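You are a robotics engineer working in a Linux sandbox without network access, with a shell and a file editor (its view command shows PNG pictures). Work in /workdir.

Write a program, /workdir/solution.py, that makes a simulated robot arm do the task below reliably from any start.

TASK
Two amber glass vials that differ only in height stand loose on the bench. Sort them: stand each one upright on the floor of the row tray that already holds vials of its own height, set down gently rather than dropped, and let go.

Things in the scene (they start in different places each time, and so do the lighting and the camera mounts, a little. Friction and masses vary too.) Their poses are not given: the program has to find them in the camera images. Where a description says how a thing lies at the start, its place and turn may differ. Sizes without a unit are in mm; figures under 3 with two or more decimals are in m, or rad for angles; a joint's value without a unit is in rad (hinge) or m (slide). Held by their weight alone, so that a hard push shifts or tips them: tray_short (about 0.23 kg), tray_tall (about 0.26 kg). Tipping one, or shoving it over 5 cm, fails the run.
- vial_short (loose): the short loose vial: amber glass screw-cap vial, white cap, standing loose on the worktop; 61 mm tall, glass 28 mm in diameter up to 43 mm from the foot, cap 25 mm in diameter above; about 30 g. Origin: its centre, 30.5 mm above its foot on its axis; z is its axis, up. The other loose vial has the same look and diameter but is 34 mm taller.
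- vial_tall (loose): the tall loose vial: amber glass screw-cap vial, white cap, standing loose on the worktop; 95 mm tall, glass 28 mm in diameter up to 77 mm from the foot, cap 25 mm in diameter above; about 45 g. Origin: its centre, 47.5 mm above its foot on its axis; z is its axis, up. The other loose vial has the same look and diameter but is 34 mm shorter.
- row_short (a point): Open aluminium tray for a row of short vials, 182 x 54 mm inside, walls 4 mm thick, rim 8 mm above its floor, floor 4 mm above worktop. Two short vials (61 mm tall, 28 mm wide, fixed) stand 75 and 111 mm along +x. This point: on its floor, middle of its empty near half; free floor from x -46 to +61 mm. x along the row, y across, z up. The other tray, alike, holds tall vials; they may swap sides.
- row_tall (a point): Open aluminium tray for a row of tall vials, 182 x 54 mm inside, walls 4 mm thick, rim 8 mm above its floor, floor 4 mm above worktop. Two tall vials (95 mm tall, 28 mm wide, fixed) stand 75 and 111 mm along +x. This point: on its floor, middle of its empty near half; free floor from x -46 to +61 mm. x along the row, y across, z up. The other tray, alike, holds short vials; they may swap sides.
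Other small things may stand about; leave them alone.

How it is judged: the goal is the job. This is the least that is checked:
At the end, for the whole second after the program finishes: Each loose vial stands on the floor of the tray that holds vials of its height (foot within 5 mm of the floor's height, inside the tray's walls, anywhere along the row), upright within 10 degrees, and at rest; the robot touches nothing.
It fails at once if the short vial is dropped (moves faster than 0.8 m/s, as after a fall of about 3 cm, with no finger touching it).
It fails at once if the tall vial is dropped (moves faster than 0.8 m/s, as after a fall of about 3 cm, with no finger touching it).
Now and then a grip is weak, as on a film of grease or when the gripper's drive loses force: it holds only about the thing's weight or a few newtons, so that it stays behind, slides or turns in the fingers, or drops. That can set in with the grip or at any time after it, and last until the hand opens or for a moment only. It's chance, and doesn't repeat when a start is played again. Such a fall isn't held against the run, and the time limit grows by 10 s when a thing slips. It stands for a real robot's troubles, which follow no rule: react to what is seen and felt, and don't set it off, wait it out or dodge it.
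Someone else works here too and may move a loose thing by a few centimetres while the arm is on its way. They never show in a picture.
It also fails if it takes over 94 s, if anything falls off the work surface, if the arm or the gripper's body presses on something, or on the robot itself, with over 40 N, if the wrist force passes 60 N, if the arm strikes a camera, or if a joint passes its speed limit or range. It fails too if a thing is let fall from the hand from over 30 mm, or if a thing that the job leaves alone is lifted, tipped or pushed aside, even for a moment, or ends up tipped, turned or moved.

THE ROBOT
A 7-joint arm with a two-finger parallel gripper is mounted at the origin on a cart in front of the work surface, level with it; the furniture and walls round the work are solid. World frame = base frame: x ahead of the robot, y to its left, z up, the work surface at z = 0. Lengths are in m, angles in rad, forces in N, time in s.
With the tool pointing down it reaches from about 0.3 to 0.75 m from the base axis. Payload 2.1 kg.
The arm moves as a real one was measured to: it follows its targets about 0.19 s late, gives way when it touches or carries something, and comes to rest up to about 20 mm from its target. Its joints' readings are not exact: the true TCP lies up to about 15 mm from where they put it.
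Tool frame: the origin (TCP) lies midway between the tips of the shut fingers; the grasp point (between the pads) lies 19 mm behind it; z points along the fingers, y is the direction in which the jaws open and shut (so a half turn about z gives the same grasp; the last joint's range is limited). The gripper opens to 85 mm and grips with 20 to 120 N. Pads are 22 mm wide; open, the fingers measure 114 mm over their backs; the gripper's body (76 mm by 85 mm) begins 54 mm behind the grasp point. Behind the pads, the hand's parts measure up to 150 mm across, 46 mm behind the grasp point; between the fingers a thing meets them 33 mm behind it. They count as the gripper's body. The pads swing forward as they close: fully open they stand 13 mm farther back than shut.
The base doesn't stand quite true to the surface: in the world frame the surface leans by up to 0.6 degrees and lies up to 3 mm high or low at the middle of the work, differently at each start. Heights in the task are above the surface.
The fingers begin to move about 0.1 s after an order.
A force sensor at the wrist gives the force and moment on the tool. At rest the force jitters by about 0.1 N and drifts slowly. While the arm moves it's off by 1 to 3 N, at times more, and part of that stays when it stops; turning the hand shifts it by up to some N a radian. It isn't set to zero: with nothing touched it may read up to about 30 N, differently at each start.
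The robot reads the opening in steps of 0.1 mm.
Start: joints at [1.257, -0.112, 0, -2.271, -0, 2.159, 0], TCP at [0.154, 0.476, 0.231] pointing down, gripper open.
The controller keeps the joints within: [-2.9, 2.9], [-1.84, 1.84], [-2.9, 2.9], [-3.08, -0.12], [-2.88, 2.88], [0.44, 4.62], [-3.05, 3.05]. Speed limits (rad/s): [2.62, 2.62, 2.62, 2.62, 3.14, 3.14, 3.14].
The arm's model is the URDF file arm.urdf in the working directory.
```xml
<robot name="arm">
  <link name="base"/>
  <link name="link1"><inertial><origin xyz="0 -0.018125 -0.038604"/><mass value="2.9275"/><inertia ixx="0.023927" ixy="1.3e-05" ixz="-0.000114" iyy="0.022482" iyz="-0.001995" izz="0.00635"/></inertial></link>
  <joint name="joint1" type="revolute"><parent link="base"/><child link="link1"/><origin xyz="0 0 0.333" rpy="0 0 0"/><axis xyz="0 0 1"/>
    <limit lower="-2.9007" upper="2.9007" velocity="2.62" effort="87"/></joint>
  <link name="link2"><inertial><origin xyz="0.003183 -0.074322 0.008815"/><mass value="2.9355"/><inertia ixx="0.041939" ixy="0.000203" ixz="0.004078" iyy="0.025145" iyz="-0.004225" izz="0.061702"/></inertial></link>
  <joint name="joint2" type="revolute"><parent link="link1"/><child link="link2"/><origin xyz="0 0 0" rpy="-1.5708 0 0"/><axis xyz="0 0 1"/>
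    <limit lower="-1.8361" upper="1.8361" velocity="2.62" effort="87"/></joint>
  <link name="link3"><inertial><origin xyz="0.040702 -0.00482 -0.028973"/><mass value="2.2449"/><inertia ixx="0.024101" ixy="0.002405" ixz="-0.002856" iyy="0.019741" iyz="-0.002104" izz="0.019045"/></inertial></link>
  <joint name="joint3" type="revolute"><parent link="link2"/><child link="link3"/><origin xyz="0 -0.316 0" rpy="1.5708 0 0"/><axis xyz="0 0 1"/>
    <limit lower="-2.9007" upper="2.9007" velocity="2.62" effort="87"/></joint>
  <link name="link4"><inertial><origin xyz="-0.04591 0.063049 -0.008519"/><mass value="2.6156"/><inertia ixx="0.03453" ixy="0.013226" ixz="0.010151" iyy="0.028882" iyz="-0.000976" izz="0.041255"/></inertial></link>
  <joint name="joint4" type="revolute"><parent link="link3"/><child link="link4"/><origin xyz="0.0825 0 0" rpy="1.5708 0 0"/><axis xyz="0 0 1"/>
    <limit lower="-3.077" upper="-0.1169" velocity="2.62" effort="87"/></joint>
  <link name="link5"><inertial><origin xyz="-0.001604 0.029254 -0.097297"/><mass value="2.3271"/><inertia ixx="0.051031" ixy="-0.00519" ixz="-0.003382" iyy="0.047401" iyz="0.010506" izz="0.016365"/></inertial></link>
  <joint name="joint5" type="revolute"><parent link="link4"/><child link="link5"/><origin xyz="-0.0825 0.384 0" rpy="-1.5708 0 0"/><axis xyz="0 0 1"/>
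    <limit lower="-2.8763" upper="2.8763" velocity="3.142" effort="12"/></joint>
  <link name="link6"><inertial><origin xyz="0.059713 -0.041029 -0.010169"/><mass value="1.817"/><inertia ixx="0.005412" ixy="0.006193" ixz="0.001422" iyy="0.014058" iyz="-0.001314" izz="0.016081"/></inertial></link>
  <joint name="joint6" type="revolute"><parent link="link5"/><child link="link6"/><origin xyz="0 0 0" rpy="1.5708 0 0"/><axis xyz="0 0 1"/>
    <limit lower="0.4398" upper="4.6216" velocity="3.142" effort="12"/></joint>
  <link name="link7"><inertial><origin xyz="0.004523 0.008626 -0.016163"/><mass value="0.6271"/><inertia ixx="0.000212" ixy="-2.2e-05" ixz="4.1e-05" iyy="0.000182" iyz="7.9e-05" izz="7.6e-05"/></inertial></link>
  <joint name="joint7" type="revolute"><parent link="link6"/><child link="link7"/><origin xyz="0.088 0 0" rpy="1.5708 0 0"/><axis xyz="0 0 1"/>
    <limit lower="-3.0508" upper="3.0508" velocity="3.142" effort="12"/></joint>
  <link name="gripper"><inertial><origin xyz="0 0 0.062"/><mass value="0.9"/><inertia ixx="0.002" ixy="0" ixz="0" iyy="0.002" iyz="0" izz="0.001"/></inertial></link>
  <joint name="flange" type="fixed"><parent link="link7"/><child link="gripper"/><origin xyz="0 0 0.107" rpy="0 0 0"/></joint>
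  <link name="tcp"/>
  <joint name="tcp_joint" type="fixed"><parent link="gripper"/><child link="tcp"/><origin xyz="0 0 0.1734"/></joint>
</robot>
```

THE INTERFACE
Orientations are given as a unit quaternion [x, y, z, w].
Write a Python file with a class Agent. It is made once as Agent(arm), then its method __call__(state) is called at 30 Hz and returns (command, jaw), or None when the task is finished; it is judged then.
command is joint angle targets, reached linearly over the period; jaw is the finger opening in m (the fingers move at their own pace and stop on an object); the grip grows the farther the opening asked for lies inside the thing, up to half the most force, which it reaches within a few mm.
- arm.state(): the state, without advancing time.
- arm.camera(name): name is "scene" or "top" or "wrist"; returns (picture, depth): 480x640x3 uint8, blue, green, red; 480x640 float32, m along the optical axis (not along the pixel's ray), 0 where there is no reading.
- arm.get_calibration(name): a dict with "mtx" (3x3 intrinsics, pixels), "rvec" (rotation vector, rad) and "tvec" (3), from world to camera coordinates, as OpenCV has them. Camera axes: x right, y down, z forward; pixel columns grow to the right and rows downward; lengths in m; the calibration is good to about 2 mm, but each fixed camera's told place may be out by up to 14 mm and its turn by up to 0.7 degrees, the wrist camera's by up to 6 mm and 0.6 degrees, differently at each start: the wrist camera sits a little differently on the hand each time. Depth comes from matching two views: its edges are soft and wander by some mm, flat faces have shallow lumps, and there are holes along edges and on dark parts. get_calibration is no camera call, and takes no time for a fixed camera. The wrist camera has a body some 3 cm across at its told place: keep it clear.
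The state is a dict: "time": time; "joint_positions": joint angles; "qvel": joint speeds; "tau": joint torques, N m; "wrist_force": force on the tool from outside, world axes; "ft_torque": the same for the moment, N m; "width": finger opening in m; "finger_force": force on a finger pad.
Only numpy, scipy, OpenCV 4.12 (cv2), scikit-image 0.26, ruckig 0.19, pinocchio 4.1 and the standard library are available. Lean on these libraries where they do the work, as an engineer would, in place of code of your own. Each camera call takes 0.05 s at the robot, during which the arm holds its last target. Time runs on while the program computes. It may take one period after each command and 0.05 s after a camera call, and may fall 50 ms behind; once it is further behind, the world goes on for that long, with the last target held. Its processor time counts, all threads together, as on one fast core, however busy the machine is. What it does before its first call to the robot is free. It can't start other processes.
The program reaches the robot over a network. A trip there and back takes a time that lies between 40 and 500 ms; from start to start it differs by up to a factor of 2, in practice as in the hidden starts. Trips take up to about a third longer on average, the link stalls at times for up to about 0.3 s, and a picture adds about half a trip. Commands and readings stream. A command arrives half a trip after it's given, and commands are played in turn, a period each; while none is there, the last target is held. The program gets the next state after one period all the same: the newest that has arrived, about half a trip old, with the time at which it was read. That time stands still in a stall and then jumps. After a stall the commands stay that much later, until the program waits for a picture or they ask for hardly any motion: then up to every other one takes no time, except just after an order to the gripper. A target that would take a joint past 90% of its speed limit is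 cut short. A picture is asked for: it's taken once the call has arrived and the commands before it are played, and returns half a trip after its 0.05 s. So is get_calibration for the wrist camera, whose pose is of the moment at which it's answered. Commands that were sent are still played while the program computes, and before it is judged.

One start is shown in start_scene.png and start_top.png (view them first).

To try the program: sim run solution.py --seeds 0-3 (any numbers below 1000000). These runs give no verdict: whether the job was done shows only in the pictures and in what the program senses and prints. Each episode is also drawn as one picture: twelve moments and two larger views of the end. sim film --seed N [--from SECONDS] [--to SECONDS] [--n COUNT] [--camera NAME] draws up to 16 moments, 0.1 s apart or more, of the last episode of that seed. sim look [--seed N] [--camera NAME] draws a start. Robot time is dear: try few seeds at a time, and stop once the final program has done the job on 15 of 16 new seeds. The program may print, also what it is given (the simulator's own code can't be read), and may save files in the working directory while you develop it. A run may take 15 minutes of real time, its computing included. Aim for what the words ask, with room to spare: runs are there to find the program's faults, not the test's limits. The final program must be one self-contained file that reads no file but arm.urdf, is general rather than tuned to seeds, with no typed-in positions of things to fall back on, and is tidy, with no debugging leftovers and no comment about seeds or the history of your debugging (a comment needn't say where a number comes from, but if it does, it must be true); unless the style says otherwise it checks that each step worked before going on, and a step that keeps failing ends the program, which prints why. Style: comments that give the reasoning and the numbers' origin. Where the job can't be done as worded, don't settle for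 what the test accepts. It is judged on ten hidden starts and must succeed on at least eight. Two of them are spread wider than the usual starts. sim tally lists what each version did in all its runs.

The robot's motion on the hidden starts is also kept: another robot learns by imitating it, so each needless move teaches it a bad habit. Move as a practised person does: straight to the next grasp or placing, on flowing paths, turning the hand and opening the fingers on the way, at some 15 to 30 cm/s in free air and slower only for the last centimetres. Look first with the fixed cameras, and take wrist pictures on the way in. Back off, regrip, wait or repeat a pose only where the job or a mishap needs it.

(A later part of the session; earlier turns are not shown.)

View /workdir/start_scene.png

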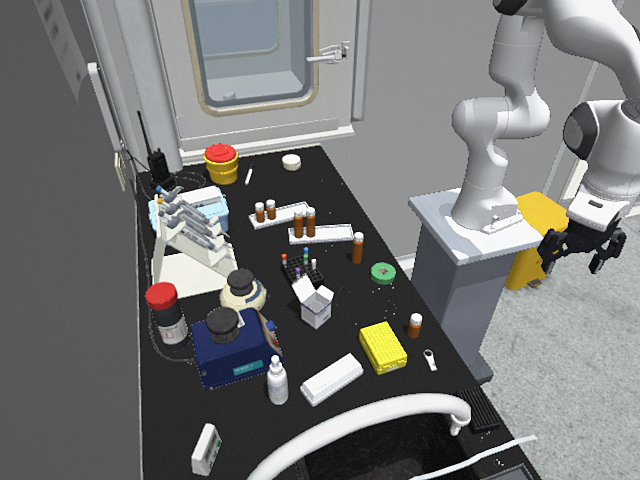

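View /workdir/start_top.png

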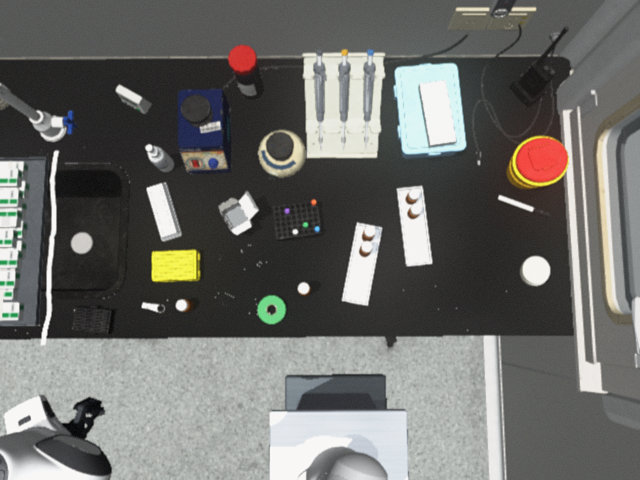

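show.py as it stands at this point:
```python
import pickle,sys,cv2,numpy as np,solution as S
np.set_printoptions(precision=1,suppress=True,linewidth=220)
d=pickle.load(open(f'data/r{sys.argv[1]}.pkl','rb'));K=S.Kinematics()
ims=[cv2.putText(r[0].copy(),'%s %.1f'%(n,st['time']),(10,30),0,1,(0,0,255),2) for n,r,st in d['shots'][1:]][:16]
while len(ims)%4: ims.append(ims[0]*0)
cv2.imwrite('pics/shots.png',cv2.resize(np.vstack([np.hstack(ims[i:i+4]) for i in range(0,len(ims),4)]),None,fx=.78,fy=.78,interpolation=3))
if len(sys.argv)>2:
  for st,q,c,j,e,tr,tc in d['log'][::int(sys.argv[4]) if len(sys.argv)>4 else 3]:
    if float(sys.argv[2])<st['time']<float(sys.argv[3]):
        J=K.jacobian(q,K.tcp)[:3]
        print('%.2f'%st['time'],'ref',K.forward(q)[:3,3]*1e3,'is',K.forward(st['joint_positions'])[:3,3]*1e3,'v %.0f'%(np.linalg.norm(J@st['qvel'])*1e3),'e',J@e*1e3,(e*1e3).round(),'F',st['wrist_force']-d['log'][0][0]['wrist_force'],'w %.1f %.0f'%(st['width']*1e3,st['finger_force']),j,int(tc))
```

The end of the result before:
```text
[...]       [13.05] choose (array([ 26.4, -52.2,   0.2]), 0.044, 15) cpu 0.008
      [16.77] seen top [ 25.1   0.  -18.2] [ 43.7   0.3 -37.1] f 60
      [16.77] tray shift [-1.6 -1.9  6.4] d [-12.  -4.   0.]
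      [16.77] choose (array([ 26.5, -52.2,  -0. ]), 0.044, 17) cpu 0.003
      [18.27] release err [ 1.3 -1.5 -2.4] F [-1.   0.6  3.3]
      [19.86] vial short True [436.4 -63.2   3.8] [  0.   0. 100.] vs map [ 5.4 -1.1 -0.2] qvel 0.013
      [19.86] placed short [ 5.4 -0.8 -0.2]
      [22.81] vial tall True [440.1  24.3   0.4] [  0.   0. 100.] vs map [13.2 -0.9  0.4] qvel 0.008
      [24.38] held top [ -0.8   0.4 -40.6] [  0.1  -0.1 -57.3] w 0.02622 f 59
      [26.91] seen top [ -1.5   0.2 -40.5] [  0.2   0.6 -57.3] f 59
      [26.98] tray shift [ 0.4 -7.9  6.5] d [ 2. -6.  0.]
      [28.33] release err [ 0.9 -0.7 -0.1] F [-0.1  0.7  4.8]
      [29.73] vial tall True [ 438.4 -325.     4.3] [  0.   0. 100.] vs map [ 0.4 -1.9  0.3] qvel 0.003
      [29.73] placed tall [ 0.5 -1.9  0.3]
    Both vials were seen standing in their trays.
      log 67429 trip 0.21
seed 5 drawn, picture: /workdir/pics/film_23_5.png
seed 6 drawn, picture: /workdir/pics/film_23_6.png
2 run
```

```bash
cd /workdir; python3 show.py 425441; sed -i 's/19<=s.n<27/34<=s.n<42/' inject.py;  cat dev.py inject.py > drop.py; sim run drop.py --seeds 8-10
```

View /workdir/pics/shots.png

```text
seed 8: ran (33.27 s, 0.28 s of it while the program computed)
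  peaks (forces smoothed over 0.04 s; joint_speed as a share of its limit): {'wrist_N': 4.6, 'joint_speed': 0.52}; upsets: ['vial_short was moved 16 mm at 6.8 s']
  printed:
      [3.95] vial tall True [488.3 253.    0. ] [  0.   0. 100.] vs map [12.7  0.5  0. ] qvel 0.001
      [5.53] held top [ -0.4   1.1 -39.6] [ -0.   -0.1 -57.3] w 0.026106 f 59
    8.0 s, tall vial: it slipped out of the fingers.
      [8.33] choose (array([13., -0.,  0.]), 0.058, 18) cpu 0.008
      [10.18] vial tall True [555.   29.6  13.6] [ 54.9 -83.6   0. ] vs map [ 20.2  -6.5 -33.9] qvel 0.004
      [10.18] choose (array([-56.7,  45. ,   0. ]), 0.058, 19) cpu 0.008
      [12.33] vial tall True [548.8  26.6  13.3] [ 55.2 -83.4   0.5] vs map [-6.  -2.9 -0. ] qvel 0.034
      [12.33] choose (array([-56.5,  44.7,   0. ]), 0.058, 20) cpu 0.004
      [14.08] held top [ 31.3   0.6 -28.6] [ 40.6   0.  -40.4] w 0.025650000000000003 f 59
      [18.32] seen top [ 30.1  -1.  -28. ] [ 41.   -1.3 -40. ] f 59
      [18.38] tray shift [-4.3  1.5  5.3] d [-11.9   1.2   0. ]
      [19.80] release err [ 0.  -1.2 -1.2] F [-1.5 -0.5  4.3]
      [21.42] vial tall True [ 411.3 -351.6    3.4] [  0.   0. 100.] vs map [ 1.1 -4.7 -0.6] qvel 0.001
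      [21.42] placed tall [ 1.3 -4.6 -0.6]
    23.9 s, short vial: it is not where it was seen.
    27.6 s, short vial: no camera shows it.
    29.1 s, short vial: no camera shows it.
    30.3 s, short vial: no camera shows it.
    31.5 s, short vial: no camera shows it.
    Giving up: the short vial is not in its tray after 5 attempts.
      log 332229 trip 0.22
seed 9: ran (39.43 s, 0.26 s of it while the program computed)
  peaks (forces smoothed over 0.04 s; joint_speed as a share of its limit): {'wrist_N': 9.87, 'joint_speed': 0.52}; upsets: ['vial_short was moved 22 mm at 3.0 s']
  printed:
      [1.02] choose (array([-24.,   0.,   0.]), 0.058, 17) cpu 0.008
      [4.17] vial short True [590.7 309.9   0.2] [  0.   0. 100.] vs map [-21.6 -25.5   0.2] qvel 0.001
      [5.93] held top [ -1.9   2.8 -33.9] [  0.2  -0.3 -57.3] w 0.025650000000000003 f 59
    8.3 s, short vial: it slipped out of the fingers.
      [8.77] choose (array([42.7, -0. ,  0. ]), 0.058, 21) cpu 0.010
      [10.74] vial short True [366.   70.4  13.6] [73.  68.4 -0.2] vs map [ 2.3 10.  -0.1] qvel 0.001
      [10.74] choose (array([43.2, -0. ,  0. ]), 0.058, 10) cpu 0.004
      [12.38] held top [ 34.9  -2.4 -11. ] [57.3 -0.2  0.2] w 0.025992 f 59
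      [16.28] release err [ 2.2  0.4 -4.7] F [ 0.1 -0.   6.5]
    17.3 s, short vial: it had to be laid down for a better grasp.
      [17.32] choose (array([126.5,  45. ,   0. ]), 0.058, 17) cpu 0.006
      [19.35] vial short True [453.6  18.   13.4] [-59.   80.7   0.1] vs map [ 8.5  8.  -1.6] qvel 0.014
      [19.35] choose (array([126.2,  45. ,   0. ]), 0.058, 36) cpu 0.004
      [21.07] held top [ 25.1  -0.4 -29.5] [ 40.6  -0.  -40.4] w 0.025878 f 59
      [21.07] choose (array([-24. , -45.2,   0.1]), 0.044, 17) cpu 0.012
      [25.39] seen top [ 25.    0.5 -27.4] [ 40.7   0.9 -40.3] f 59
      [25.39] tray shift [-20.7 -15.7   6.5] d [-7.7 -0.4  0. ]
      [25.43] choose (array([-24. , -45.2,   0. ]), 0.044, 17) cpu 0.004
      [27.02] release err [ 2.1 -1.5 -0.3] F [-0.8  0.1  4.4]
      [28.72] vial short True [ 453.8 -376.4    3.7] [  0.   0. 100.] vs map [ 2.7 -3.  -0.3] qvel 0.012
      [28.72] placed short [ 2.4 -3.3 -0.3]
      [31.72] vial tall True [574.8 -61.3   0. ] [  0.   0. 100.] vs map [13.7 -0.7  0. ] qvel 0.001
      [33.38] held top [ -1.2   0.2 -40.7] [  0.1   0.  -57.3] w 0.026106 f 59
      [35.09] seen top [ -1.2   0.3 -40. ] [ -1.3   1.6 -57.3] f 5
      [35.09] tray shift [-10.4 -16.8   5.7] d [10.2 -1.2  0. ]
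      [36.45] release err [2.2 2.2 4.5] F [-0.1  1.5  4.7]
      [38.03] vial tall True [ 545.1 -182.6    3.9] [  0.   0. 100.] vs map [ 2.3 -0.8 -0.1] qvel 0.011
      [38.03] placed tall [ 2.2 -1.2 -0.1]
    Both vials were seen standing in their trays.
      log 489898 trip 0.21
seed 10: ran (39.75 s, 0.29 s of it while the program computed)
  peaks (forces smoothed over 0.04 s; joint_speed as a share of its limit): {'wrist_N': 6.65, 'joint_speed': 0.53}
  printed:
      [3.62] vial short True [461.2 212.6   0.3] [  0.   0. 100.] vs map [ 13.6 -12.6   0.3] qvel 0.002
      [5.14] held top [ -1.9   1.5 -39.1] [  0.2  -0.2 -57.3] w 0.026106 f 59
    7.3 s, short vial: it slipped out of the fingers.
      [7.78] choose (array([ 6.5, -0. ,  0. ]), 0.058, 17) cpu 0.008
      [9.53] vial short True [501.5  55.6  13.7] [50.1 86.5 -0.4] vs map [ 16.3  23.5 -16.9] qvel 0.013
      [9.53] choose (array([59.9, -0. ,  0. ]), 0.058, 9) cpu 0.004
      [11.12] vial short True [500.3  58.4  13.8] [50.4 86.4 -0.4] vs map [-1.2  2.8  0. ] qvel 0.004
      [11.12] choose (array([59.8, -0. ,  0. ]), 0.058, 10) cpu 0.004
      [12.82] held top [34.1 -1.7 -9.6] [57.3 -0.2  0.5] w 0.026106 f 59
      [16.76] release err [ 2.7  0.5 -0.9] F [-1.1 -0.3  5.3]
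    17.8 s, short vial: it had to be laid down for a better grasp.
      [17.82] choose (array([130.1,  45. ,  -0. ]), 0.058, 23) cpu 0.004
      [19.80] vial short True [511.3  62.2  13.7] [-63.6  77.1  -0.4] vs map [ 8.7  8.3 -0.4] qvel 0.016
      [19.80] choose (array([129.5,  45.2,  -0. ]), 0.058, 38) cpu 0.000
      [21.40] held top [ 24.7  -0.6 -29.6] [ 40.6   0.  -40.4] w 0.025992 f 60
      [21.40] choose (array([  6.5, -45.1,  -0. ]), 0.044, 20) cpu 0.008
      [25.32] seen top [ 24.8  -0.3 -28. ] [ 40.5  -0.7 -40.5] f 60
      [25.38] tray shift [ -1.7 -10.4   4.5] d [-9.8 -2.8  0. ]
      [25.38] choose (array([  6.5, -45.1,   0. ]), 0.044, 20) cpu 0.004
      [26.95] release err [ 3.  -1.  -0.1] F [-0.9 -0.1  3.8]
      [28.63] vial short True [ 484.3 -118.6    4. ] [  0.   0. 100.] vs map [ 6.  -2.9 -0. ] qvel 0.002
      [28.63] placed short [ 6.3 -2.  -0. ]
      [31.38] vial tall True [459.7 -23.9   0.4] [  0.   0. 100.] vs map [13.  -6.1  0.4] qvel 0.002
      [32.94] held top [ -0.6  -0.9 -39.8] [  0.1  -0.  -57.3] w 0.02622 f 59
      [35.49] seen top [ -0.7   0.9 -40.2] [  0.1   1.7 -57.3] f 59
      [35.49] tray shift [  2.2 -17.2   4.7] d [ 3.8 -6.8  0. ]
      [36.88] release err [ 1.9  0.8 -0.4] F [-0.6  1.6  4.4]
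      [38.31] vial tall True [ 426.  -370.5    4.3] [  0.   0. 100.] vs map [0.6 1.7 0.3] qvel 0.004
      [38.31] placed tall [0.9 1.5 0.3]
    Both vials were seen standing in their trays.
      log 311926 trip 0.18
seed 8 drawn, picture: /workdir/pics/film_26_8.png
seed 9 drawn, picture: /workdir/pics/film_26_9.png
seed 10 drawn, picture: /workdir/pics/film_26_10.png
3 run
```

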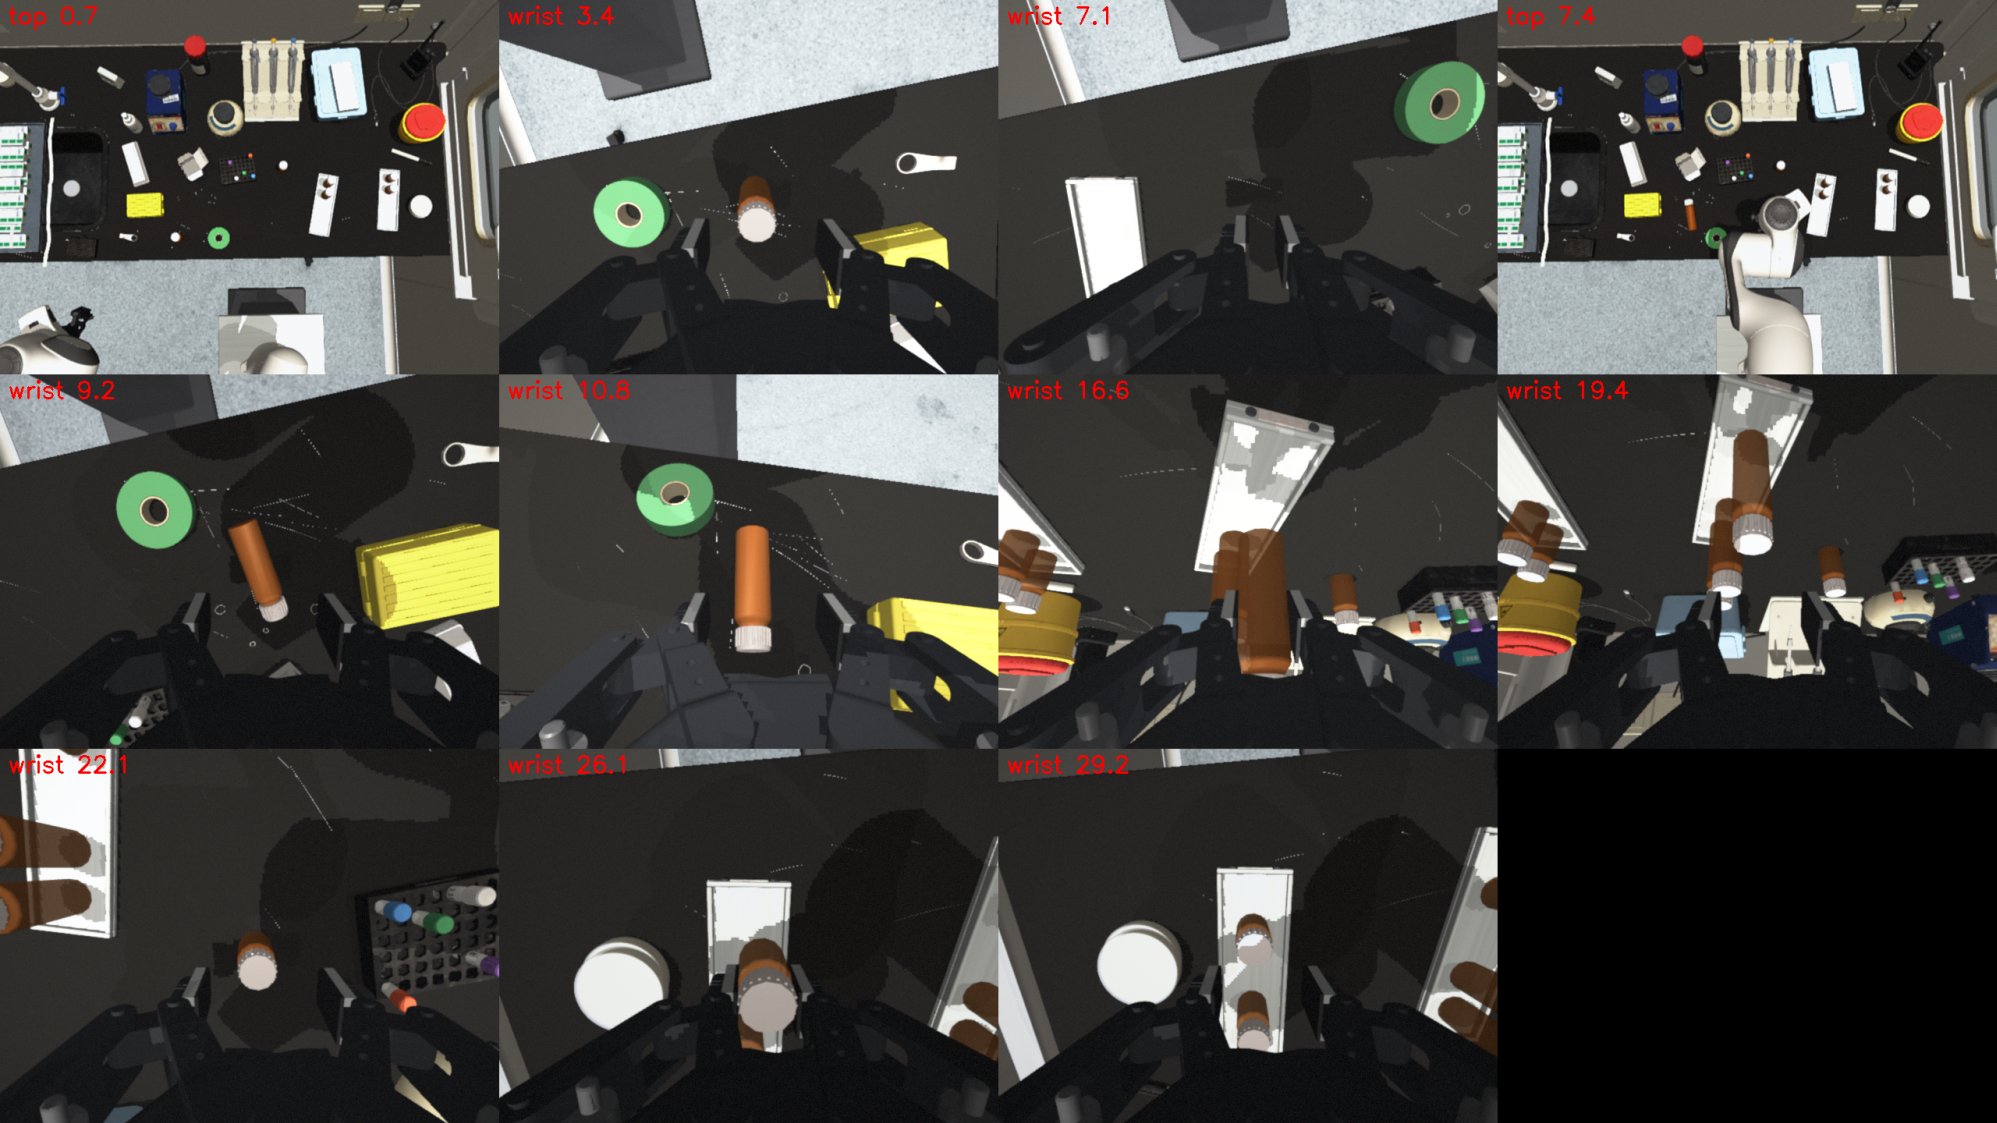

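```bash
cd /workdir; python3 show.py 489898 3.5 6.5 2; python3 show.py 489898 34.8 37.5 2; python3 show.py 332229; sim film --seed 8 --from 6.4 --to 9 --n 12
```

View /workdir/pics/shots.png

```text
3.58 ref [610.5 335.9  93.3] is [565.6 350.1 106.6] v 230 e [-0.7 -0.1  0.4] [ 1. -0. -1.  1.  2. -4. -2.] F [-1.3 -1.3 -1.2] w 58.0 0 0.058 0
3.64 ref [612.1 335.5  92.8] is [579.2 345.8 102.5] v 212 e [-0.7  0.1  0.5] [ 2. -1. -2.  1.  2. -4. -1.] F [-2.1 -1.4 -0.6] w 58.0 0 0.058 0
3.69 ref [612.4 335.4  92.7] is [588.3 342.9  99.5] v 187 e [-0.7  0.2  0.7] [ 2. -1. -2.  0.  2. -4.  0.] F [-1.8 -2.3 -0.6] w 58.0 0 0.058 0
3.76 ref [612.4 335.4  92.7] is [598.5 339.7  96.2] v 144 e [-0.6  0.1  1. ] [ 2. -2. -2. -0.  2. -3.  2.] F [-1.8 -2.3 -1.5] w 58.0 0 0.058 0
4.24 ref [612.  334.9  92.5] is [613.9 336.5  91.1] v 2 e [-1.6 -1.2  1.7] [  1.  -9.  -2. -11.   2.   3.   2.] F [-2.6 -0.9 -0. ] w 58.0 0 0.058 0
4.28 ref [610.5 333.3  91.5] is [613.9 336.5  91. ] v 1 e [-1.6 -1.2  1.7] [  1.  -9.  -2. -11.   2.   3.   2.] F [-2.5 -0.8 -0.3] w 58.0 0 0.058 0
4.37 ref [607.3 329.9  89.4] is [613.9 336.5  91.1] v 1 e [-1.6 -1.2  1.7] [  1.  -9.  -2. -11.   2.   3.   2.] F [-2.4 -0.6 -0.5] w 58.0 0 0.058 0
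4.44 ref [603.  325.2  86.5] is [613.9 336.5  91. ] v 2 e [-1.6 -1.2  1.6] [  1.  -9.  -2. -11.   2.   3.   2.] F [-2.6 -0.7 -0.3] w 58.0 0 0.058 0
4.51 ref [598.1 320.1  83.2] is [613.9 336.5  91.1] v 1 e [-1.7 -1.2  1.6] [  1.  -9.  -2. -11.   2.   3.   2.] F [-2.7 -0.7 -0.3] w 58.0 0 0.058 0
4.57 ref [593.8 315.4  79.4] is [613.8 336.4  90.9] v 8 e [-1.6 -1.2  1.7] [  1.  -9.  -2. -11.   2.   3.   2.] F [-2.3 -0.7  0.3] w 58.0 0 0.058 0
4.64 ref [591.  312.2  74.2] is [612.2 335.2  89.6] v 58 e [0.3 0.1 3. ] [ 2. -6. -2. -2.  2. -1.  2.] F [-1.4 -0.3  0.3] w 58.0 0 0.058 0
4.71 ref [590.  311.   67.2] is [609.1 332.3  87. ] v 105 e [1.  0.3 3.9] [ 2. -6. -2.  1.  0. -3.  2.] F [-1.1 -0.6  0.6] w 58.0 0 0.058 0
4.77 ref [589.9 310.6  59.4] is [605.1 328.2  83.9] v 129 e [1.  0.3 4.4] [ 1. -7. -2.  1.  0. -4.  3.] F [-1.7 -1.9  0. ] w 58.0 0 0.058 0
4.83 ref [590.  310.5  51.5] is [599.9 322.6  80.1] v 134 e [1.1 0.3 4.8] [ 1. -7. -2.  1. -0. -4.  4.] F [-2.3 -1.3 -0.3] w 58.0 0 0.058 0
4.89 ref [590.1 310.4  43.5] is [595.5 317.8  76.8] v 120 e [1.1 0.4 4.9] [ 1. -8. -1.  0. -1. -5.  4.] F [-2.6 -0.6  0.7] w 58.0 0 0.058 0
4.97 ref [590.2 310.3  36.3] is [590.8 312.8  71.3] v 95 e [0.8 0.1 3.9] [ 1. -7. -1. -1. -3. -2.  5.] F [-3.5 -2.4  0.3] w 58.0 0 0.058 0
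5.03 ref [590.3 310.2  31. ] is [589.2 311.2  66.3] v 94 e [ 0.9 -0.   1.7] [ 1. -3. -1. -1. -4.  1.  6.] F [-2.6 -2.3 -0.2] w 58.0 0 0.058 0
5.10 ref [590.4 310.2  28.5] is [588.5 310.6  59.8] v 105 e [1.4 0.1 1.2] [ 0. -0. -0.  2. -4.  0.  6.] F [-2.4 -1.3  0.5] w 58.0 0 0.058 0
5.16 ref [590.4 310.2  27.7] is [588.6 310.7  53.5] v 112 e [ 1.4 -0.   1.1] [-0. -0.  0.  2. -5.  0.  6.] F [-2.7 -1.8 -0.2] w 58.0 0 0.058 0
5.21 ref [590.4 310.2  27.7] is [588.5 310.6  48. ] v 108 e [ 1.5 -0.   1.2] [-1. -0.  0.  2. -5.  0.  5.] F [-2.3 -1.4  0.1] w 58.0 0 0.058 0
5.31 ref [590.4 310.2  27.7] is [588.4 310.4  37.7] v 95 e [ 1.8 -0.1  1.3] [-1. -0.  1.  3. -5. -1.  5.] F [-2.1 -1.6 -1.7] w 58.0 0 0.015 0
5.34 ref [590.4 310.2  27.7] is [588.4 310.4  34.8] v 84 e [ 1.8 -0.1  1.3] [-2.  0.  1.  4. -5. -1.  5.] F [-2.1 -1.8 -1.1] w 58.0 0 0.015 0
5.41 ref [590.4 310.2  27.7] is [588.9 310.5  30.4] v 49 e [ 1.4 -0.3  1.1] [-2. -0.  1.  2. -5. -0.  5.] F [-1.8 -1.6 -0.8] w 58.0 0 0.015 0
5.47 ref [590.4 310.2  27.7] is [589.6 310.8  28.7] v 13 e [ 0.8 -0.6  0.6] [-2. -1.  1. -0. -5.  1.  4.] F [-2.4 -1.2 -1.1] w 58.0 0 0.015 0
5.58 ref [590.4 310.2  27.7] is [591.  311.5  29.8] v 24 e [-0.6 -1.3 -0.7] [-2. -1.  1. -4. -5.  1.  4.] F [-2.3 -1.2 -0.1] w 58.0 0 0.015 0
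5.62 ref [590.4 310.2  27.7] is [591.6 311.8  30.3] v 17 e [-1.2 -1.6 -1.3] [-2. -1.  1. -5. -4.  1.  3.] F [-2.3 -1.2  0.1] w 58.0 0 0.015 0
5.68 ref [590.4 310.2  27.7] is [592.1 312.   30.8] v 4 e [-1.8 -1.8 -2.3] [-2.  0.  1. -6. -4.  2.  3.] F [-2.3 -1.5 -0. ] w 49.7 0 0.015 0
5.73 ref [590.4 310.2  27.7] is [592.2 311.9  30.8] v 2 e [-1.8 -1.7 -3.1] [-2.  1.  1. -6. -4.  4.  3.] F [-2.7 -1.6 -0.1] w 42.3 0 0.015 0
5.78 ref [590.4 310.2  27.7] is [592.2 311.8  30.8] v 1 e [-1.9 -1.6 -3.1] [-2.  2.  1. -6. -3.  4.  2.] F [-2.1 -1.4 -0. ] w 34.8 0 0.015 0
5.89 ref [590.4 310.2  27.7] is [593.2 312.2  31.8] v 6 e [-2.9 -2.  -4. ] [-2.  2.  1. -8. -3.  3.  1.] F [-2.2 -1.4 -0.7] w 25.7 59 0.015 0
5.97 ref [590.4 310.2  27.9] is [593.3 312.1  31.7] v 6 e [-3.  -1.9 -4. ] [-2.  2.  1. -8. -2.  3.  1.] F [-2.9 -1.2 -0.9] w 25.7 59 0.015 0
6.03 ref [590.4 310.2  29.3] is [593.3 311.9  31.4] v 8 e [-2.9 -1.8 -3. ] [-2. -0.  2. -8. -2.  2.  1.] F [-2.4 -1.1 -0.7] w 25.7 59 0.015 0
6.10 ref [590.4 310.2  33. ] is [593.2 311.8  31.2] v 1 e [-2.8 -1.6 -2.6] [-1. -1.  2. -8. -1.  2.  0.] F [-2.8 -1.   0.6] w 25.7 59 0.015 0
6.16 ref [590.4 310.2  39.8] is [593.2 311.8  31.2] v 2 e [-2.8 -1.6 -2.6] [-1. -1.  1. -8. -1.  2.  0.] F [-2.8 -1.   0.3] w 25.7 59 0.015 0
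6.22 ref [590.4 310.2  49.7] is [593.2 311.8  31.2] v 1 e [-2.8 -1.6 -2.7] [-1. -1.  1. -8. -1.  2.  0.] F [-2.8 -1.1  0.7] w 25.7 59 0.015 0
6.29 ref [590.3 310.1  62.7] is [593.2 311.8  31.2] v 1 e [-2.7 -1.6 -2.7] [-1. -1.  1. -8. -1.  2. -0.] F [-2.7 -0.8  0.4] w 25.7 59 0.015 0
6.33 ref [590.2 309.4  78.5] is [593.2 311.8  31.2] v 1 e [-2.7 -1.5 -2.8] [-1. -1.  1. -8. -1.  2. -0.] F [-2.7 -1.1  0.4] w 25.7 59 0.015 0
6.43 ref [589.7 306.9  95.7] is [593.4 311.9  31.8] v 19 e [-2.8 -1.6 -3.1] [-1. -0.  1. -8. -0.  2. -0.] F [-2.4 -1.1 -1.5] w 25.7 59 0.015 0
6.49 ref [588.6 301.1 112.3] is [593.2 311.7  34. ] v 63 e [-2.6 -1.3 -2.6] [-1. -1.  1. -8.  0.  2. -1.] F [-1.7 -0.8 -1.8] w 25.7 59 0.015 0
35.13 ref [ 533.9 -180.2  113.1] is [ 530.4 -180.7  111.7] v 1 e [3.4 0.6 1.6] [-4.  2.  6.  7.  1. -1.  2.] F [-1.3 -1.4 -0.6] w 27.8 3 0.015 0
35.21 ref [ 534.7 -180.1  112. ] is [ 530.5 -180.7  111.7] v 0 e [3.3 0.6 1.6] [-4.  2.  6.  7.  1. -1.  2.] F [-1.7 -1.4 -0.5] w 25.8 59 0.015 0
35.28 ref [ 536.7 -179.8  108.9] is [ 530.5 -180.8  111.7] v 2 e [3.3 0.6 1.6] [-4.  2.  6.  7.  1. -1.  2.] F [-1.3 -1.7 -0.6] w 25.8 59 0.015 0
35.34 ref [ 539.9 -179.4  103.7] is [ 530.5 -180.7  111.7] v 1 e [3.3 0.6 1.6] [-4.  2.  6.  7.  1. -1.  2.] F [-1.2 -1.5 -0.6] w 25.8 59 0.015 0
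35.38 ref [ 542.6 -179.1   96.9] is [ 530.5 -180.8  111.7] v 1 e [3.3 0.7 1.5] [-4.  2.  6.  7.  1. -1.  2.] F [-1.3 -1.6 -0.9] w 25.8 59 0.015 0
35.48 ref [ 543.9 -179.1   89.3] is [ 530.5 -180.8  111.6] v 6 e [3.3 0.7 1.6] [-4.  2.  6.  7.  1. -1.  2.] F [-1.7 -1.3 -0.4] w 25.8 59 0.015 0
35.53 ref [ 544.2 -179.3   81.7] is [ 530.9 -180.7  110.8] v 26 e [3.1 0.6 2.5] [-4. -0.  6.  7.  1. -3.  2.] F [-2.4 -1.9  0. ] w 25.8 59 0.015 0
35.58 ref [ 544.2 -179.5   75.2] is [ 532.  -180.6  109.1] v 57 e [2.7 0.6 3.1] [-3. -2.  5.  5.  0. -4.  3.] F [-2.8 -1.8  0.3] w 25.8 59 0.015 0
35.62 ref [ 544.2 -179.6   71.1] is [ 533.8 -180.4  106.9] v 86 e [2.5 0.5 2.9] [-2. -2.  4.  5. -1. -4.  3.] F [-2.6 -1.8  0.3] w 25.8 59 0.015 0
35.73 ref [ 544.2 -179.7   68.9] is [ 540.1 -179.1   96.9] v 129 e [ 1.9 -0.1  2. ] [-1. -1.  2.  4. -3. -3.  3.] F [-1.4 -1.6  0.1] w 25.8 59 0.015 0
35.82 ref [ 544.2 -179.7   67.5] is [ 543.  -178.2   86.4] v 132 e [ 1.  -0.9  1.1] [-0. -1.  0.  2. -4.  0.  2.] F [-1.5 -0.7 -0.4] w 25.8 59 0.015 0
35.87 ref [ 544.2 -179.8   66.1] is [ 543.5 -178.    80. ] v 124 e [ 0.9 -1.1  1.1] [-1. -1. -0.  2. -4.  1.  2.] F [-2.1 -1.  -1.3] w 25.8 59 0.015 1
35.91 ref [ 544.2 -179.8   64.8] is [ 543.7 -177.9   75.2] v 110 e [ 0.9 -1.1  1.1] [-1. -1. -0.  2. -4.  1.  2.] F [-1.9 -0.9 -1. ] w 25.8 59 0.015 1
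35.98 ref [ 544.2 -179.8   63.5] is [ 544.  -177.9   69.1] v 70 e [ 0.9 -1.1  1.1] [-1. -1. -0.  2. -4.  1.  2.] F [-2.2 -0.9 -1.3] w 25.8 59 0.015 1
36.08 ref [ 544.2 -179.9   62.1] is [ 546.  -177.8   68.9] v 4 e [ 0.9 -1.1  1.1] [-1. -1. -0.  2. -4.  1.  2.] F [-1.3 -1.2 -0.8] w 25.8 60 0.015 1
36.15 ref [ 544.2 -179.9   60.8] is [ 546.  -177.6   68.8] v 4 e [ 0.9 -1.1  1.1] [-1. -1. -0.  2. -4.  1.  2.] F [-1.4 -1.2 -0.5] w 25.8 60 0.015 1
36.22 ref [ 544.2 -179.9   59.5] is [ 546.1 -177.7   68.5] v 5 e [ 0.9 -1.1  1.1] [-1. -1. -0.  2. -4.  1.  2.] F [-1.7 -0.8  1.6] w 25.8 60 0.015 1
36.27 ref [ 544.4 -179.7   59.7] is [ 546.2 -177.6   68.5] v 2 e [ 0.9 -1.1  1.1] [-1. -1. -0.  2. -4.  1.  2.] F [-1.8 -1.   2.7] w 25.8 60 0.044 1
36.35 ref [ 545.5 -178.4   65.1] is [ 546.3 -177.6   68.5] v 1 e [ 0.9 -1.1  1.1] [-1. -1. -0.  2. -4.  1.  2.] F [-2.1 -0.7  3.4] w 25.8 60 0.044 1
36.42 ref [ 546.2 -177.6   68.5] is [ 546.3 -177.6   68.4] v 1 e [ 0.9 -1.1  1.1] [-1. -1. -0.  2. -4.  1.  2.] F [-2.4 -0.7  4.5] w 25.8 60 0.044 1
36.45 ref [ 546.2 -177.6   68.5] is [ 546.3 -177.6   68.4] v 0 e [ 0.9 -1.1  1.1] [-1. -1. -0.  2. -4.  1.  2.] F [-2.8 -0.9  5. ] w 25.8 60 0.044 1
36.45 ref [ 546.2 -177.6   68.5] is [ 546.3 -177.6   68.4] v 0 e [ 0.9 -1.1  1.1] [-1. -1. -0.  2. -4.  1.  2.] F [-2.8 -0.9  5. ] w 25.8 60 0.044 1
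36.45 ref [ 546.2 -177.6   68.5] is [ 546.3 -177.6   68.4] v 0 e [ 0.9 -1.1  1.1] [-1. -1. -0.  2. -4.  1.  2.] F [-2.8 -0.9  5. ] w 25.8 60 0.044 1
36.68 ref [ 546.2 -177.6   68.5] is [ 547.5 -177.    70.3] v 56 e [ 0.9 -1.1  1.1] [-1. -1. -0.  2. -4.  1.  2.] F [-2.  -1.6 -1.7] w 36.6 0 0.044 0
36.75 ref [ 546.2 -177.6   69.2] is [ 549.6 -176.2   74.3] v 76 e [-3.4 -1.4 -5.5] [ 1. 10. -5.  0.  0. -1. -0.] F [-1.  -1.5 -0.3] w 43.8 0 0.044 0
36.82 ref [ 546.2 -177.5   71.6] is [ 551.2 -175.4   78.5] v 60 e [-5.1 -2.2 -8.4] [ 1. 15. -7.  0.  0. -2. -0.] F [-1.3 -1.7  0.9] w 44.0 0 0.044 0
36.88 ref [ 546.2 -177.4   76.8] is [ 550.9 -174.8   80.2] v 19 e [-4.7 -2.6 -6.4] [ 1. 11. -7.  1. -0. -5. -1.] F [-1.  -1.2  2. ] w 44.0 0 0.044 0
36.95 ref [ 546.2 -177.1   85.1] is [ 549.5 -174.5   78.1] v 46 e [-3.3 -2.9 -3.2] [ 1.  5. -7.  1. -0. -5. -1.] F [-1.5 -1.6 -0.4] w 44.0 0 0.044 0
37.02 ref [ 546.2 -176.8   95.7] is [ 548.5 -174.2   75.7] v 31 e [-2.2 -3.2 -1.7] [ 1.  3. -7.  1. -0. -3. -1.] F [-1.4 -1.4 -0.1] w 44.0 0 0.044 0
37.06 ref [ 546.3 -176.5  107.3] is [ 548.1 -174.1   74.7] v 19 e [-1.8 -3.3 -1.2] [ 1.  2. -7.  1. -0. -2. -1.] F [-1.3 -1.3 -0.3] w 44.0 0 0.044 0
37.12 ref [ 546.3 -176.2  118.9] is [ 547.8 -174.    74.1] v 2 e [-1.5 -3.4 -0.8] [ 1.  2. -7.  1. -0. -1. -1.] F [-1.9 -1.6 -0.1] w 44.0 0 0.044 0
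37.19 ref [ 546.3 -175.9  129.1] is [ 547.8 -174.    74.1] v 2 e [-1.5 -3.3 -0.8] [ 1.  2. -7.  1. -0. -1. -1.] F [-1.5 -1.5  0.2] w 44.0 0 0.044 0
37.27 ref [ 546.3 -175.7  136.9] is [ 548.  -174.1   74.5] v 18 e [-1.7 -3.3 -1. ] [ 1.  2. -7.  0. -0. -2. -1.] F [-1.4 -1.  -0.7] w 44.0 0 0.044 0
37.35 ref [ 546.3 -175.5  141.7] is [ 548.3 -174.2   77.6] v 70 e [-1.9 -3.  -0.9] [ 1.  1. -7. -1.  0. -1. -1.] F [-1.7 -1.4 -1.2] w 44.0 0 0.044 0
37.39 ref [ 546.3 -175.5  143.7] is [ 548.3 -174.3   81.2] v 107 e [-2.  -2.8 -0.8] [ 2. -1. -7. -3.  0.  0. -1.] F [-1.4 -1.2 -1.2] w 44.0 0 0.044 0
37.46 ref [ 546.3 -175.4  144.2] is [ 548.4 -174.5   90. ] v 158 e [-2.1 -2.3 -0.3] [ 2. -3. -7. -5.  0.  2. -1.] F [-1.1 -1.5 -2. ] w 44.0 0 0.044 0
picture: /workdir/pics/part_0_8.png
```

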